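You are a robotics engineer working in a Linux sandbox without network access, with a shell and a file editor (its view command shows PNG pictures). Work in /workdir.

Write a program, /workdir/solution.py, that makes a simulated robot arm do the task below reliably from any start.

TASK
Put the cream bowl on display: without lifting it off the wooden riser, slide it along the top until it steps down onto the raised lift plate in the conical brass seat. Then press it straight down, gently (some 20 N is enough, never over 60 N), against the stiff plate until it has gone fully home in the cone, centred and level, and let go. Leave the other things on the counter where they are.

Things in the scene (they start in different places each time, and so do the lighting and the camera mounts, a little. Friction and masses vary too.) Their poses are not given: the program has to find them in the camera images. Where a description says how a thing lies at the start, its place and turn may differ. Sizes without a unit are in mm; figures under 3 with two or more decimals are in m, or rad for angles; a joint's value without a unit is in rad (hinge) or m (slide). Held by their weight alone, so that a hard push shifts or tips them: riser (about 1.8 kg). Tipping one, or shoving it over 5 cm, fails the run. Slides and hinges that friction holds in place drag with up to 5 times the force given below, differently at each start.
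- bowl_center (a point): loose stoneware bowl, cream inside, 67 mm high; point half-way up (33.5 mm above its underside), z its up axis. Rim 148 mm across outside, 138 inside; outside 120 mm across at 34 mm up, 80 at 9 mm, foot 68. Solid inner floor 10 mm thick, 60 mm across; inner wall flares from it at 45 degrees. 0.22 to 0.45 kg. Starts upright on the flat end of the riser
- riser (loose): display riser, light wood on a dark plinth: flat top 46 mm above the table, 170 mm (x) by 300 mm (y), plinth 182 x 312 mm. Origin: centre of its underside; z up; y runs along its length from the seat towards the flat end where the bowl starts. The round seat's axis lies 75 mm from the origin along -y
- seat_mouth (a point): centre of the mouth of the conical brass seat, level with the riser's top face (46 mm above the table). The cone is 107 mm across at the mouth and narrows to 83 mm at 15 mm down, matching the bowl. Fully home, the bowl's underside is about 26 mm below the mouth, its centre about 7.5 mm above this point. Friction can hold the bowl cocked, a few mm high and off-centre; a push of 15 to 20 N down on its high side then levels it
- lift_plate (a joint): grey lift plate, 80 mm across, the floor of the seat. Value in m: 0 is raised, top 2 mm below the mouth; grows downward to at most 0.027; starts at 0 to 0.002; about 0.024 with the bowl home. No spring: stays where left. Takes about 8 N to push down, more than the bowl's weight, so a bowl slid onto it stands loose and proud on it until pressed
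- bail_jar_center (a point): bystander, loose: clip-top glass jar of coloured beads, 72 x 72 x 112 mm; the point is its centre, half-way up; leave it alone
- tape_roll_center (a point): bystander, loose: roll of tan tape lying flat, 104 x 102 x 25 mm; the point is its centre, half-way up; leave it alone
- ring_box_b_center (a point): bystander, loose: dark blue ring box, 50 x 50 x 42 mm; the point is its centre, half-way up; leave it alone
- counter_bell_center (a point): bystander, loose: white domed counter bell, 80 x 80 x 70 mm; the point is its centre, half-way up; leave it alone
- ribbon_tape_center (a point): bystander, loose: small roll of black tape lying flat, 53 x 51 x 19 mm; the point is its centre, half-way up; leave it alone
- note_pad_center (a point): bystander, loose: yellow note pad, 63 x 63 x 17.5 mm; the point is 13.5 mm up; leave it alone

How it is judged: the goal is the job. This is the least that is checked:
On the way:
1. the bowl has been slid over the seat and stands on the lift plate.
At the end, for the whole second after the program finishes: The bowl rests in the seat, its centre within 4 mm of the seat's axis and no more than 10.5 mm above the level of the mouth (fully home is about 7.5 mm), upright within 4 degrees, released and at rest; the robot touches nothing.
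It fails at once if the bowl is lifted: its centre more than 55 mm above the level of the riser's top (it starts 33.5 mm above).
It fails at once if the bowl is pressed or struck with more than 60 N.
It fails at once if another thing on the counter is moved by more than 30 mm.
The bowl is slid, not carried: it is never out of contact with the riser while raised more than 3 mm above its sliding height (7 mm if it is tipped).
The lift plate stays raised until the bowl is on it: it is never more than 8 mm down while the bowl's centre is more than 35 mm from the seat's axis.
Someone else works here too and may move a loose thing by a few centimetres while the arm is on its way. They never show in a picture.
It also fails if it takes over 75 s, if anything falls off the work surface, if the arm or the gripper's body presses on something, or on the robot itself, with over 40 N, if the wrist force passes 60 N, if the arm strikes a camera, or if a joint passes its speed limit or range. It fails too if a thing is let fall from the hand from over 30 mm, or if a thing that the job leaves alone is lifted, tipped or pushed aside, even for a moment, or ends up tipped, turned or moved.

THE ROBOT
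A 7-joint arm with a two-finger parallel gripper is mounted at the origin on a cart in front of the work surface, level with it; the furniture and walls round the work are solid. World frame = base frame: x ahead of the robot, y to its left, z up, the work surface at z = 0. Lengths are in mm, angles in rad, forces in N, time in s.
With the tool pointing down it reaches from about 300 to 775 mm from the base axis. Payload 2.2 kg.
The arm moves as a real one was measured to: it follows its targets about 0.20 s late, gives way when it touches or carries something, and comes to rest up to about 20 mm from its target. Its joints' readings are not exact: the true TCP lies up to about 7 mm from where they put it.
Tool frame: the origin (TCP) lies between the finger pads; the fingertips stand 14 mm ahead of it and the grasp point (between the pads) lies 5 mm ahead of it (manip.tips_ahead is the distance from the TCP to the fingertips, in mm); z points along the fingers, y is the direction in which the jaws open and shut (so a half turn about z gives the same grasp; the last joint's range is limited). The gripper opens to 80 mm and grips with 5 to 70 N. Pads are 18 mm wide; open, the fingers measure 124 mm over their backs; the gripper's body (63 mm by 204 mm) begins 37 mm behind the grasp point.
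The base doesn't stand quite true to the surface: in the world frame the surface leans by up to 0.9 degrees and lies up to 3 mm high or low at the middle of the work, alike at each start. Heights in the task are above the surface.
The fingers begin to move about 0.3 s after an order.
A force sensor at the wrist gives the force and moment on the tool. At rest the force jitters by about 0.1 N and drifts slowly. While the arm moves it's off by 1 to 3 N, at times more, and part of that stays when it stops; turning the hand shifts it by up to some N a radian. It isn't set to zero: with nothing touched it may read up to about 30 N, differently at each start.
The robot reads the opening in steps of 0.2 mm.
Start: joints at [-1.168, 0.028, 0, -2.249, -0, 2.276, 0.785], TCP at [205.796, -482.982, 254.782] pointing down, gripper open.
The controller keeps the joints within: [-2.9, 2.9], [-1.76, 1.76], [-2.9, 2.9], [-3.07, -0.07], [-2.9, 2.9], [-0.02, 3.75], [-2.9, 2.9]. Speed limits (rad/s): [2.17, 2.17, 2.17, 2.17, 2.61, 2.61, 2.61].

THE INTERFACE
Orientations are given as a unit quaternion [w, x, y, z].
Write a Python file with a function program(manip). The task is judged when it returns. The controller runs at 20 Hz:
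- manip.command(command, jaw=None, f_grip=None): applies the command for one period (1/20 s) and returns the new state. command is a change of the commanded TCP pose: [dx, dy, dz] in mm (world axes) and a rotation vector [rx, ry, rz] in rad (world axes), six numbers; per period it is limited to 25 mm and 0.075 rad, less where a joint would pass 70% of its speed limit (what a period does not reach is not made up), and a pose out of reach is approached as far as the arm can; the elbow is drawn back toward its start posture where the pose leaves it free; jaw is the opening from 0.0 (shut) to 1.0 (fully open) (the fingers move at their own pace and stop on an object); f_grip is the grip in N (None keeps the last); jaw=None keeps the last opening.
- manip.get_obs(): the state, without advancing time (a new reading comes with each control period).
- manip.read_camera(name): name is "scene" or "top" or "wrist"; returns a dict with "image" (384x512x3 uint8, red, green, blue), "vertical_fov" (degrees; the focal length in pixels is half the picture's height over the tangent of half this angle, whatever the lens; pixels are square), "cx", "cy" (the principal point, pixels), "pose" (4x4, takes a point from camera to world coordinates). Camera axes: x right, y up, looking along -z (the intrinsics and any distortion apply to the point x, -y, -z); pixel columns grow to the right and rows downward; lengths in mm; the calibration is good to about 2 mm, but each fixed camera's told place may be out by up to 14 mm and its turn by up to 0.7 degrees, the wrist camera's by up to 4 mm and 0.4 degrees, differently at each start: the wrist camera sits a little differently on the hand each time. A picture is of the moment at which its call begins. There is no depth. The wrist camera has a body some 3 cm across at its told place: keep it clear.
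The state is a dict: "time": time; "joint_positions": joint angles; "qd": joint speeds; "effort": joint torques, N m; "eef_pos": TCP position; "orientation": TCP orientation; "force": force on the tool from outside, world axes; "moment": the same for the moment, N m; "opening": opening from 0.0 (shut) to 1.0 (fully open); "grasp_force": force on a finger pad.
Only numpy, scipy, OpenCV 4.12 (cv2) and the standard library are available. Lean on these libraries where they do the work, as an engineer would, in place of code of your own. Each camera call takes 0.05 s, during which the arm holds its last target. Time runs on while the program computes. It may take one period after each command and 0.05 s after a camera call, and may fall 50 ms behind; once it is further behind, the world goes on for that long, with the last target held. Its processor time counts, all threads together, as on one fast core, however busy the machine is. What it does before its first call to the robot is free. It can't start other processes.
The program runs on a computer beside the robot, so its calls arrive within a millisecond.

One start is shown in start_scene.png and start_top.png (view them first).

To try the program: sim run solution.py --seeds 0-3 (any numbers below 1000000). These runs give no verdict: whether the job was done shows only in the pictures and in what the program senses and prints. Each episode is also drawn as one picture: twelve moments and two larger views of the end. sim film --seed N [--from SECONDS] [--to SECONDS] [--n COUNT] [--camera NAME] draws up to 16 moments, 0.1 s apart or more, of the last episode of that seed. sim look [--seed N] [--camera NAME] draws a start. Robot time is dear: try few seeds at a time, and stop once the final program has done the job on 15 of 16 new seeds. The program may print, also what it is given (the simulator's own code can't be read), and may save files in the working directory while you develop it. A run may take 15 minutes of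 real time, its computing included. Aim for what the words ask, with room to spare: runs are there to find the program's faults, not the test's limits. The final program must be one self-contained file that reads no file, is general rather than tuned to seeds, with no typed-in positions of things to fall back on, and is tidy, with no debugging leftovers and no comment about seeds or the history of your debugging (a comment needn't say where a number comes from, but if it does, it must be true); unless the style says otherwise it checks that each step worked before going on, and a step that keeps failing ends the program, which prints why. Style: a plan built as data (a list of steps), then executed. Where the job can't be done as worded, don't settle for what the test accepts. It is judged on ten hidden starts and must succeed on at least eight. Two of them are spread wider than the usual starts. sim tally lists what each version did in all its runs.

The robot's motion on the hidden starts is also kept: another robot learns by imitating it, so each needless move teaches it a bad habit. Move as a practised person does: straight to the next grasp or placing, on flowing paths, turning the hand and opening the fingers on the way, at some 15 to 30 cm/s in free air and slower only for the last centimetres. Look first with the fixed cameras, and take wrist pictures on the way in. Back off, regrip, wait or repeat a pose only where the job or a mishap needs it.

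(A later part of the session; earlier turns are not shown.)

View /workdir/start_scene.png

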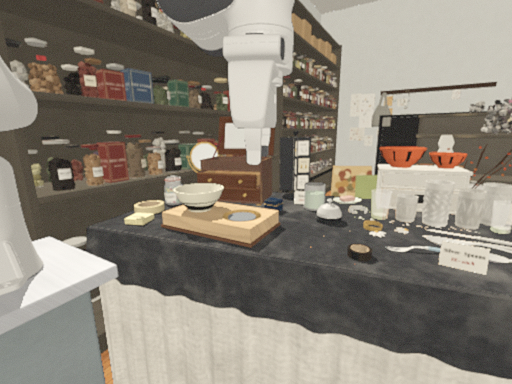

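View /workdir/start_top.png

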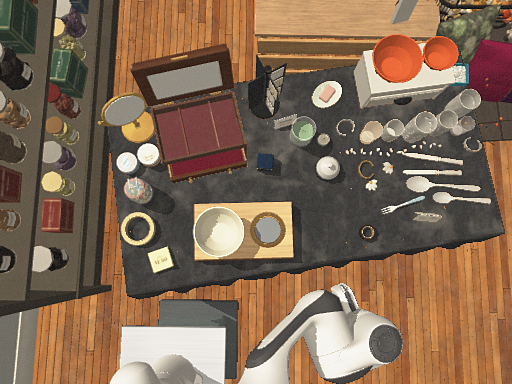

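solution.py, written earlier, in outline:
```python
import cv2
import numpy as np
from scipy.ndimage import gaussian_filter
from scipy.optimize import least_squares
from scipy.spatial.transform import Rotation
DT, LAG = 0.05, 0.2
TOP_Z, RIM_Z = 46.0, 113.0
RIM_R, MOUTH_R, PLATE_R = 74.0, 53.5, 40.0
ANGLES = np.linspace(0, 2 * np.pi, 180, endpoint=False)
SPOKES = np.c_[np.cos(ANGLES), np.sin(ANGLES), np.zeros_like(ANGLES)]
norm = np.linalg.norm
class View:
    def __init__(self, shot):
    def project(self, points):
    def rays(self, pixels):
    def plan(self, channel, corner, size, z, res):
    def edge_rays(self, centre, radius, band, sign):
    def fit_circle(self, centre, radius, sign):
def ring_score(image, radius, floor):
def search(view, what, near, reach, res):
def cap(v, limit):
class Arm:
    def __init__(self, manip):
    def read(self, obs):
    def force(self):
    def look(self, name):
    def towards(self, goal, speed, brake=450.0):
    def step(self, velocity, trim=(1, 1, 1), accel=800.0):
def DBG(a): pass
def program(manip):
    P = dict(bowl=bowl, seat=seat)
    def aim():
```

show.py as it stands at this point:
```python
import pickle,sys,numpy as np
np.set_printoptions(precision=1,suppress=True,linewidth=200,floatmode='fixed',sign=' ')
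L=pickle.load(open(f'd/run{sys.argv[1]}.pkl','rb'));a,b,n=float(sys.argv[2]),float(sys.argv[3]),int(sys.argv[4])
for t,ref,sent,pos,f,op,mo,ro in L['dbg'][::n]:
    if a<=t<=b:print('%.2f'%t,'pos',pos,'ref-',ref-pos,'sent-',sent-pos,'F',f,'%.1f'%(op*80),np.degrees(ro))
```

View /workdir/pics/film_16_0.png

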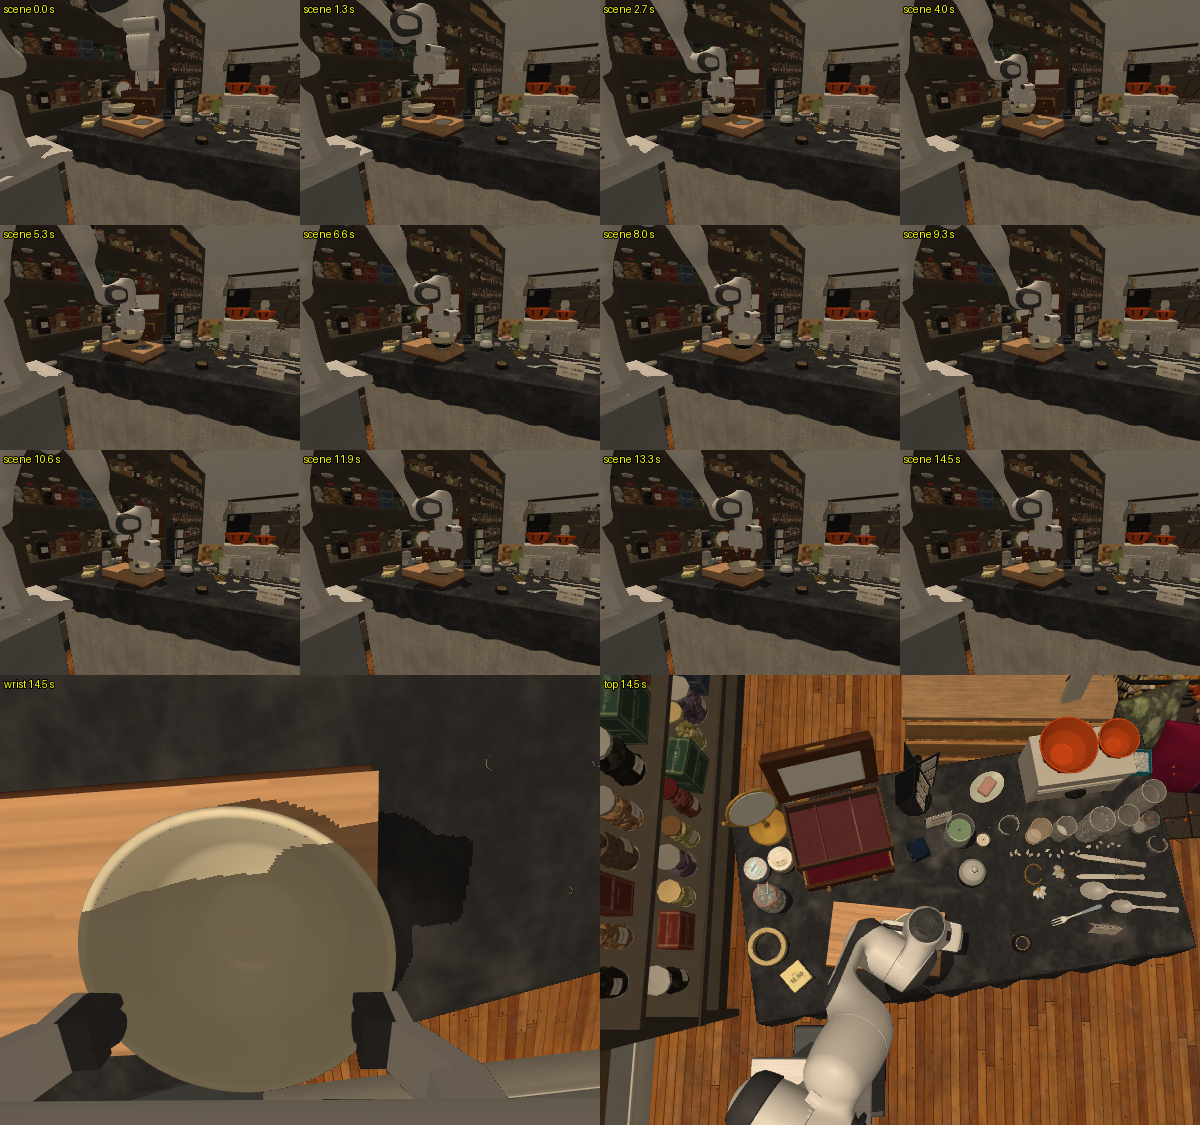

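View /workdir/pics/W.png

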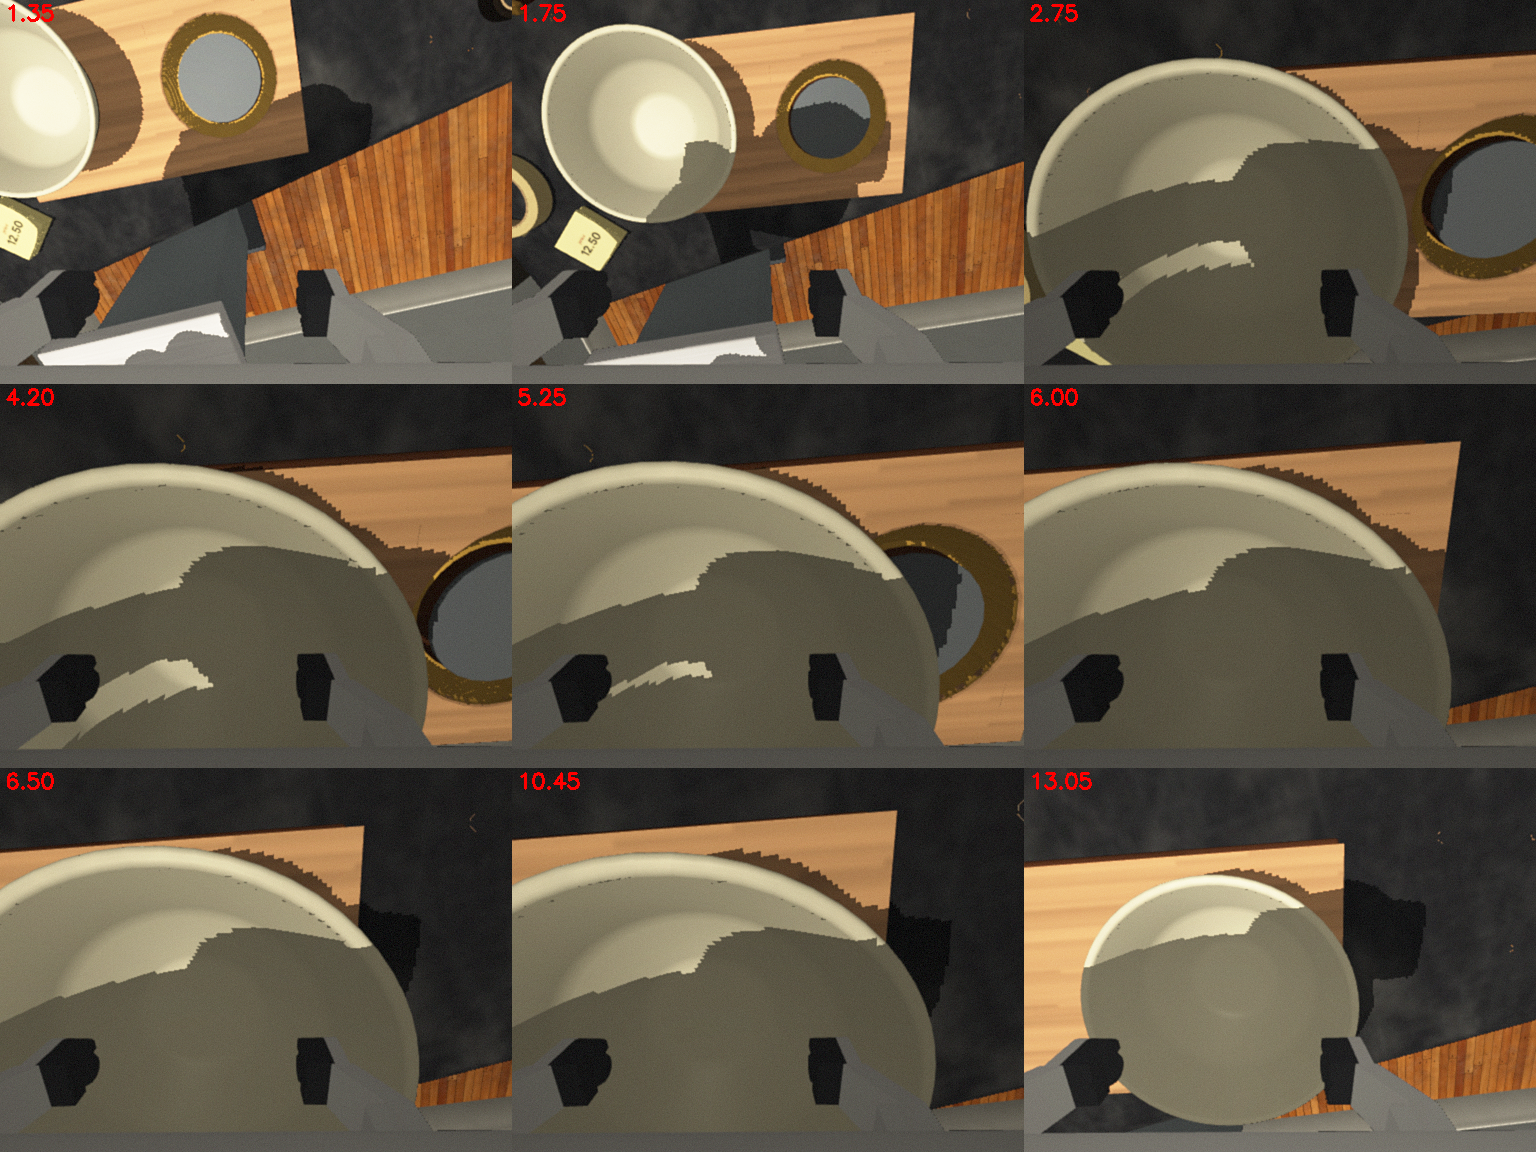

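```bash
cd /workdir; cat > ev.py <<'E'
import pickle,sys,numpy as np
from solution import *
np.set_printoptions(precision=1,suppress=True,linewidth=200,floatmode='fixed',sign=' ')
def fit5(v,c,r=74.,sign=0):
    x=np.r_[c,0,0]
    for band in (6,3,2):
        rays=v.edge_rays(x[:3],r,band+1,sign)
        def f(x):
            n=np.r_[x[3:]/57.3,1];P=v.pos+rays*(((x[:3]-v.pos)@n)/(rays@n))[:,None]
            return norm(P-x[:3],axis=1)-r
        s=least_squares(f,x,loss='cauchy',f_scale=band/5);x=s.x
    return x,int((abs(s.fun)<.6).sum()),np.median(abs(s.fun)).round(2)
L=pickle.load(open(f'd/run{sys.argv[1]}.pkl','rb'))
D=L['dbg'];ts=np.array([d[0] for d in D]);z=116
for t,n,c in L['pics'][3:]:
    v=View(c);p=D[abs(ts-t).argmin()][3]
    z=min(116,p[2]+17) if t<8 else 91
    c0,sc=search(v,'bowl',np.r_[p[:2],z],150,2.)
    try:
        f=v.fit_circle(c0,74,0)
        print('%.2f'%t,p,round(sc,2),f[0],len(f[1]),*fit5(v,f[0]))
    except Exception as e:print(t,e)
E
python3 ev.py 0
```

```text
1.75 [ 431.9 -177.3  246.8] 0.84 [ 484.5 -115.5  117.0] 152 [ 485.7 -115.5  117.4    2.9    0.8] 173 0.2
1.95 [ 458.0 -135.2  233.6] 0.82 [ 485.6 -115.2  116.9] 155 [ 487.3 -115.1  115.7    3.7   -0.1] 168 0.19
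2.15 [ 471.3 -115.3  207.6] 0.77 [ 486.4 -114.7  116.9] 151 [ 487.6 -115.2  115.0    3.0   -1.0] 150 0.22
2.35 [ 476.5 -112.0  179.3] 0.72 [ 486.0 -114.7  116.2] 138 [ 487.7 -114.8  114.4    2.9   -1.1] 135 0.18
2.55 [ 479.1 -112.7  151.2] 0.59 [ 486.1 -114.3  116.0] 131 [ 487.5 -114.4  114.3    2.2   -1.0] 122 0.15
2.75 [ 481.2 -112.8  127.6] 0.36 [ 486.9 -114.0  114.0] 82 [ 487.4 -114.2  114.4    2.2   -1.1] 86 0.08
2.95 [ 483.5 -112.9  111.0] 0.25 [ 487.0 -114.0  113.4] 66 [ 487.2 -114.0  114.2    1.5   -0.9] 64 0.07
4.20 [ 489.2 -114.0   96.9] 0.21 [ 487.1 -114.4  113.3] 52 [ 487.3 -114.2  111.5   -1.2    1.2] 54 0.09
4.25 [ 489.2 -114.0   96.9] 0.2 [ 487.1 -114.4  113.5] 52 [ 488.2 -114.9  101.2   -9.5    4.0] 42 0.09
4.50 [ 489.4 -114.6   96.8] 0.2 [ 487.4 -114.8  113.5] 52 [ 488.2 -115.2  103.1   -8.5    3.1] 42 0.07
4.75 [ 488.7 -124.2   96.9] 0.18 [ 486.8 -124.5  113.2] 55 [ 486.8 -124.6  114.7    1.0   -1.3] 52 0.06
5.00 [ 485.5 -148.6   96.8] 0.19 [ 483.9 -148.6  113.3] 55 [ 484.3 -151.1  124.3    8.0   -9.1] 39 0.1
5.25 [ 481.9 -174.4   96.8] 0.19 [ 480.2 -174.6  113.0] 54 [ 480.8 -174.1  126.4    8.4   -0.1] 28 0.23
5.50 [ 478.6 -198.0   96.7] 0.2 [ 477.0 -198.1  112.8] 50 [ 476.4 -199.0  112.6   -6.1    2.8] 27 0.41
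5.75 [ 474.4 -221.0   96.3] 0.2 [ 472.7 -220.2  118.8] 40 [ 472.7 -220.8  124.7    4.6    0.0] 25 0.51
6.00 [ 470.0 -244.2   95.8] 0.23 [ 469.2 -243.2  113.4] 48 [ 470.8 -245.9  132.7   13.0  -10.5] 30 0.2
6.25 [ 466.1 -265.1   94.9] 0.25 [ 466.3 -263.6  110.6] 50 [ 467.7 -263.2  126.6   10.9   -3.4] 23 0.38
6.50 [ 465.0 -274.8   96.0] 0.24 [ 465.2 -272.0  112.8] 50 [ 466.6 -271.6  129.0    9.7   -4.3] 21 0.35
6.95 [ 464.7 -275.5   96.1] 0.25 [ 465.0 -272.7  113.0] 49 [ 465.5 -273.0  129.1    8.3   -4.1] 27 0.25
7.30 [ 463.9 -277.0   94.3] 0.23 [ 464.7 -275.9  110.1] 50 [ 465.9 -283.6   91.1   -9.4   32.0] 16 0.27
7.65 [ 464.1 -277.2   93.6] 0.26 [ 464.8 -276.2  109.2] 50 [ 463.8 -276.2  123.9    2.8    0.7] 24 0.45
8.00 [ 464.1 -277.3   88.6] 0.16 [ 465.0 -276.1  104.3] 50 [ 465.5 -276.3  125.5   10.2   -4.0] 23 0.27
8.35 [ 464.1 -277.4   81.5] 0.23 [ 465.3 -275.7   97.9] 49 [ 465.5 -273.9  116.9    9.4    6.1] 22 0.24
8.70 [ 463.5 -277.4   74.8] 0.23 [ 465.1 -274.4   93.9] 41 [ 463.8 -276.3   97.7   -6.9    6.9] 20 0.29
9.05 [ 463.1 -277.4   73.9] 0.25 [ 464.8 -273.7   94.8] 40 [ 456.2 -295.0  144.3    7.5   63.0] 23 0.0
9.40 [ 463.1 -277.4   73.5] 0.23 [ 464.9 -273.7   93.4] 38 [ 464.1 -275.2  139.1  -20.6  -17.5] 18 0.0
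9.75 [ 463.1 -277.3   73.2] 0.23 [ 464.7 -273.3   95.2] 35 [ 476.0 -264.4  176.9   -7.3  -40.6] 7 0.0
10.10 [ 463.1 -277.3   73.0] 0.24 [ 464.8 -273.0   94.9] 38 [ 471.7 -272.5  180.5  -10.7  -61.1] 6 0.0
10.45 [ 463.1 -277.2   72.8] 0.22 [ 464.5 -272.8   96.7] 34 [ 471.9 -266.3  170.5  -15.2  -45.5] 10 0.0
10.80 [ 463.1 -277.1   72.6] 0.23 [ 464.7 -272.6   95.2] 36 [ 471.4 -275.3  183.0   -7.9  -66.8] 6 0.0
11.05 [ 463.3 -277.2   73.0] 0.22 [ 465.0 -273.3   93.4] 38 [ 470.8 -271.7  177.5  -14.0  -60.5] 5 0.0
11.30 [ 464.2 -277.2   76.2] 0.25 [ 459.6 -276.0   88.8] 56 [ 459.6 -276.0   90.6    1.7   -1.2] 55 0.07
11.55 [ 467.1 -283.2  102.8] 0.29 [ 458.9 -276.0   88.2] 75 [ 459.0 -276.0   89.1    1.7   -0.6] 74 0.09
11.80 [ 468.5 -284.8  131.9] 0.34 [ 458.3 -276.8   90.0] 104 [ 458.7 -276.4   88.9    2.0   -0.7] 113 0.1
12.05 [ 468.1 -284.7  137.2] 0.45 [ 458.3 -276.9   90.2] 114 [ 458.7 -276.5   89.0    2.0   -0.6] 118 0.1
12.30 [ 467.8 -284.5  137.0] 0.46 [ 458.3 -276.9   90.3] 110 [ 458.7 -276.5   89.0    2.0   -0.6] 119 0.1
12.55 [ 467.8 -284.5  137.0] 0.46 [ 458.3 -276.9   90.3] 115 [ 458.7 -276.5   88.9    2.0   -0.7] 119 0.09
12.80 [ 467.8 -284.5  137.0] 0.46 [ 458.2 -276.9   90.3] 112 [ 458.7 -276.5   89.0    2.0   -0.6] 119 0.1
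13.05 [ 467.8 -284.5  137.1] 0.46 [ 458.2 -276.9   90.3] 113 [ 458.7 -276.6   89.0    2.0   -0.6] 117 0.11
```

```bash
cd /workdir; cat > bu.py <<'E'
import pickle,sys,numpy as np
from solution import *
np.set_printoptions(precision=2,suppress=True,linewidth=200,floatmode='fixed',sign=' ')
for seed in sys.argv[1:]:
  L=pickle.load(open(f'd/run{seed}.pkl','rb'))
  D=L['dbg'];ts=np.array([d[0] for d in D]);Z=np.array([d[3] for d in D])
  top=View(L['pics'][0][2])
  seat,_=search(top,"seat",np.array([525.,-100,TOP_Z]),np.array([275.,550]),3.);bowl,_=search(top,"bowl",np.r_[seat[:2],RIM_Z],280.,3.)
  tin=ts[np.argmax(Z[:,2]<104)];tlow=ts[Z[:,2].argmin()]
  A=[];S=[];E=[];P=[bowl,seat]
  for t,n,c in L['pics'][1:]:
    v=View(c)
    if t<tin:
      for j,(nm,r,sg) in enumerate((('bowl',74,0),('seat',53.5,1))):
        f=v.fit_circle(search(v,nm,P[j],r+60,2.5)[0],r,sg)
        if f and len(f[1])>70:A.append((j,v,f[1]));P[j]=f[0];print('  ',t,nm,f[0],len(f[1])) if len(sys.argv)==2 else 0
    elif t<tin+2.6:
      f=v.fit_circle(P[1],53.5,1)
      if f and len(f[1])>50:S.append((1,v,f[1]));print('  ',t,'S',f[0],len(f[1])) if len(sys.argv)==2 else 0
  v=View(L['pics'][-1][2]);f=v.fit_circle(search(v,'bowl',np.r_[P[1][:2],90],130,2.)[0],74,0);f=v.fit_circle(f[0],74,0);E=[(2,v,f[1])];P.append(f[0])
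  print('seed',seed,'naive',P[1],'end',P[2])
  def run(name,DD,free):
    J=np.concatenate([[j]*len(r) for j,v,r in DD]);O=np.concatenate([[v.pos]*len(r) for j,v,r in DD]);RR=np.concatenate([[v.rot]*len(r) for j,v,r in DD]);ry=np.concatenate([r for j,v,r in DD])
    sig=np.array([50]*9+[1,1]+[1]*3+[.5,.5]+[1,1,1.])
    m=np.zeros(19,bool);m[:9]=1;m[free]=1
    def res(y):
        x=np.zeros(19);x[m]=y
        n=np.r_[x[9:11]/57.3,1];C=(np.array(P)+x[:9].reshape(3,3))[J]
        d=ry+np.cross(RR@x[11:14]/57.3,ry)
        Oo=O+np.cross(x[16:19]/57.3,O-P[1])
        Q=Oo+d*(((C-Oo)@n)/(d@n))[:,None]
        return np.r_[norm(Q-C,axis=1)-np.array([74+x[14],53.5+x[15],74+x[14]])[J],y/sig[m]]
    s=least_squares(res,np.zeros(m.sum()),loss='soft_l1',f_scale=.5);x=np.zeros(19);x[m]=s.x
    C=np.array(P)+x[:9].reshape(3,3);n=np.r_[x[9:11]/57.3,1]
    print('%-14s'%name,'err',C[2]-C[1]-41*n,'drop %.1f h %.1f'%((C[0]-C[2])@n,(C[0]-C[1])@n),'tilt',x[9:11],'rot',x[11:14],'rad',x[14:16],x[16:],'med %.2f'%np.median(abs(s.fun)))
  run('none',A+E,[]);run('rot',A+E,[11,12,13]);run('rot tilt',A+E,[9,10,11,12,13]);run('rot tilt rad',A+E,list(range(9,16)));run(' +slide',A+S+E,list(range(9,16)))
E
python3 bu.py 0
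```

```text
   1.35 seat [ 457.59 -275.49   52.10] 176
   1.55 bowl [ 483.80 -116.49  119.19] 94
   1.55 seat [ 459.11 -275.32   52.77] 176
   1.75 bowl [ 484.55 -115.47  117.02] 152
   1.75 seat [ 460.57 -274.83   53.05] 169
   1.95 bowl [ 485.66 -115.20  116.95] 161
   1.95 seat [ 462.22 -274.26   53.55] 163
   2.15 bowl [ 486.32 -114.73  116.81] 148
   2.15 seat [ 463.29 -273.71   53.06] 159
   2.35 bowl [ 486.01 -114.67  116.23] 139
   2.35 seat [ 463.80 -273.05   52.82] 161
   2.55 bowl [ 486.12 -114.35  115.93] 134
   2.55 seat [ 463.71 -272.80   51.54] 125
   2.75 bowl [ 486.83 -113.96  114.15] 83
   2.75 seat [ 463.84 -272.37   51.23] 101
   2.95 seat [ 464.08 -272.25   50.95] 83
   4.2 S [ 464.47 -271.88   50.88] 58
   4.25 S [ 464.54 -271.66   51.18] 59
   4.5 S [ 464.32 -271.92   50.91] 59
   4.75 S [ 463.90 -272.17   50.79] 55
   5.0 S [ 463.28 -271.29   51.52] 70
   5.25 S [ 462.75 -272.66   51.44] 85
   5.5 S [ 462.01 -273.19   51.52] 65
seed 0 naive [ 464.08 -272.25   50.95] end [ 458.26 -277.00   90.32]
none           err [-2.65 -1.85  0.71] drop 26.1 h 67.8 tilt [ 0.00  0.00] rot [ 0.00  0.00  0.00] rad [ 0.00  0.00] [ 0.00  0.00  0.00] med 0.81
rot            err [-1.77 -3.51  1.85] drop 26.7 h 69.5 tilt [ 0.00  0.00] rot [ 0.38  1.46 -0.58] rad [ 0.00  0.00] [ 0.00  0.00  0.00] med 0.51
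rot tilt       err [-1.77 -3.19  1.83] drop 24.7 h 67.6 tilt [ 0.61 -0.72] rot [ 0.23  1.60 -0.67] rad [ 0.00  0.00] [ 0.00  0.00  0.00] med 0.51
rot tilt rad   err [-1.30  0.23  1.21] drop 25.4 h 67.6 tilt [ 1.13 -0.39] rot [-0.15  0.88 -0.97] rad [ 1.34  1.29] [ 0.00  0.00  0.00] med 0.28
 +slide        err [-1.16  0.17  1.34] drop 25.6 h 67.9 tilt [ 1.04 -0.29] rot [-0.18  0.89 -0.99] rad [ 1.37  1.30] [ 0.00  0.00  0.00] med 0.28
```

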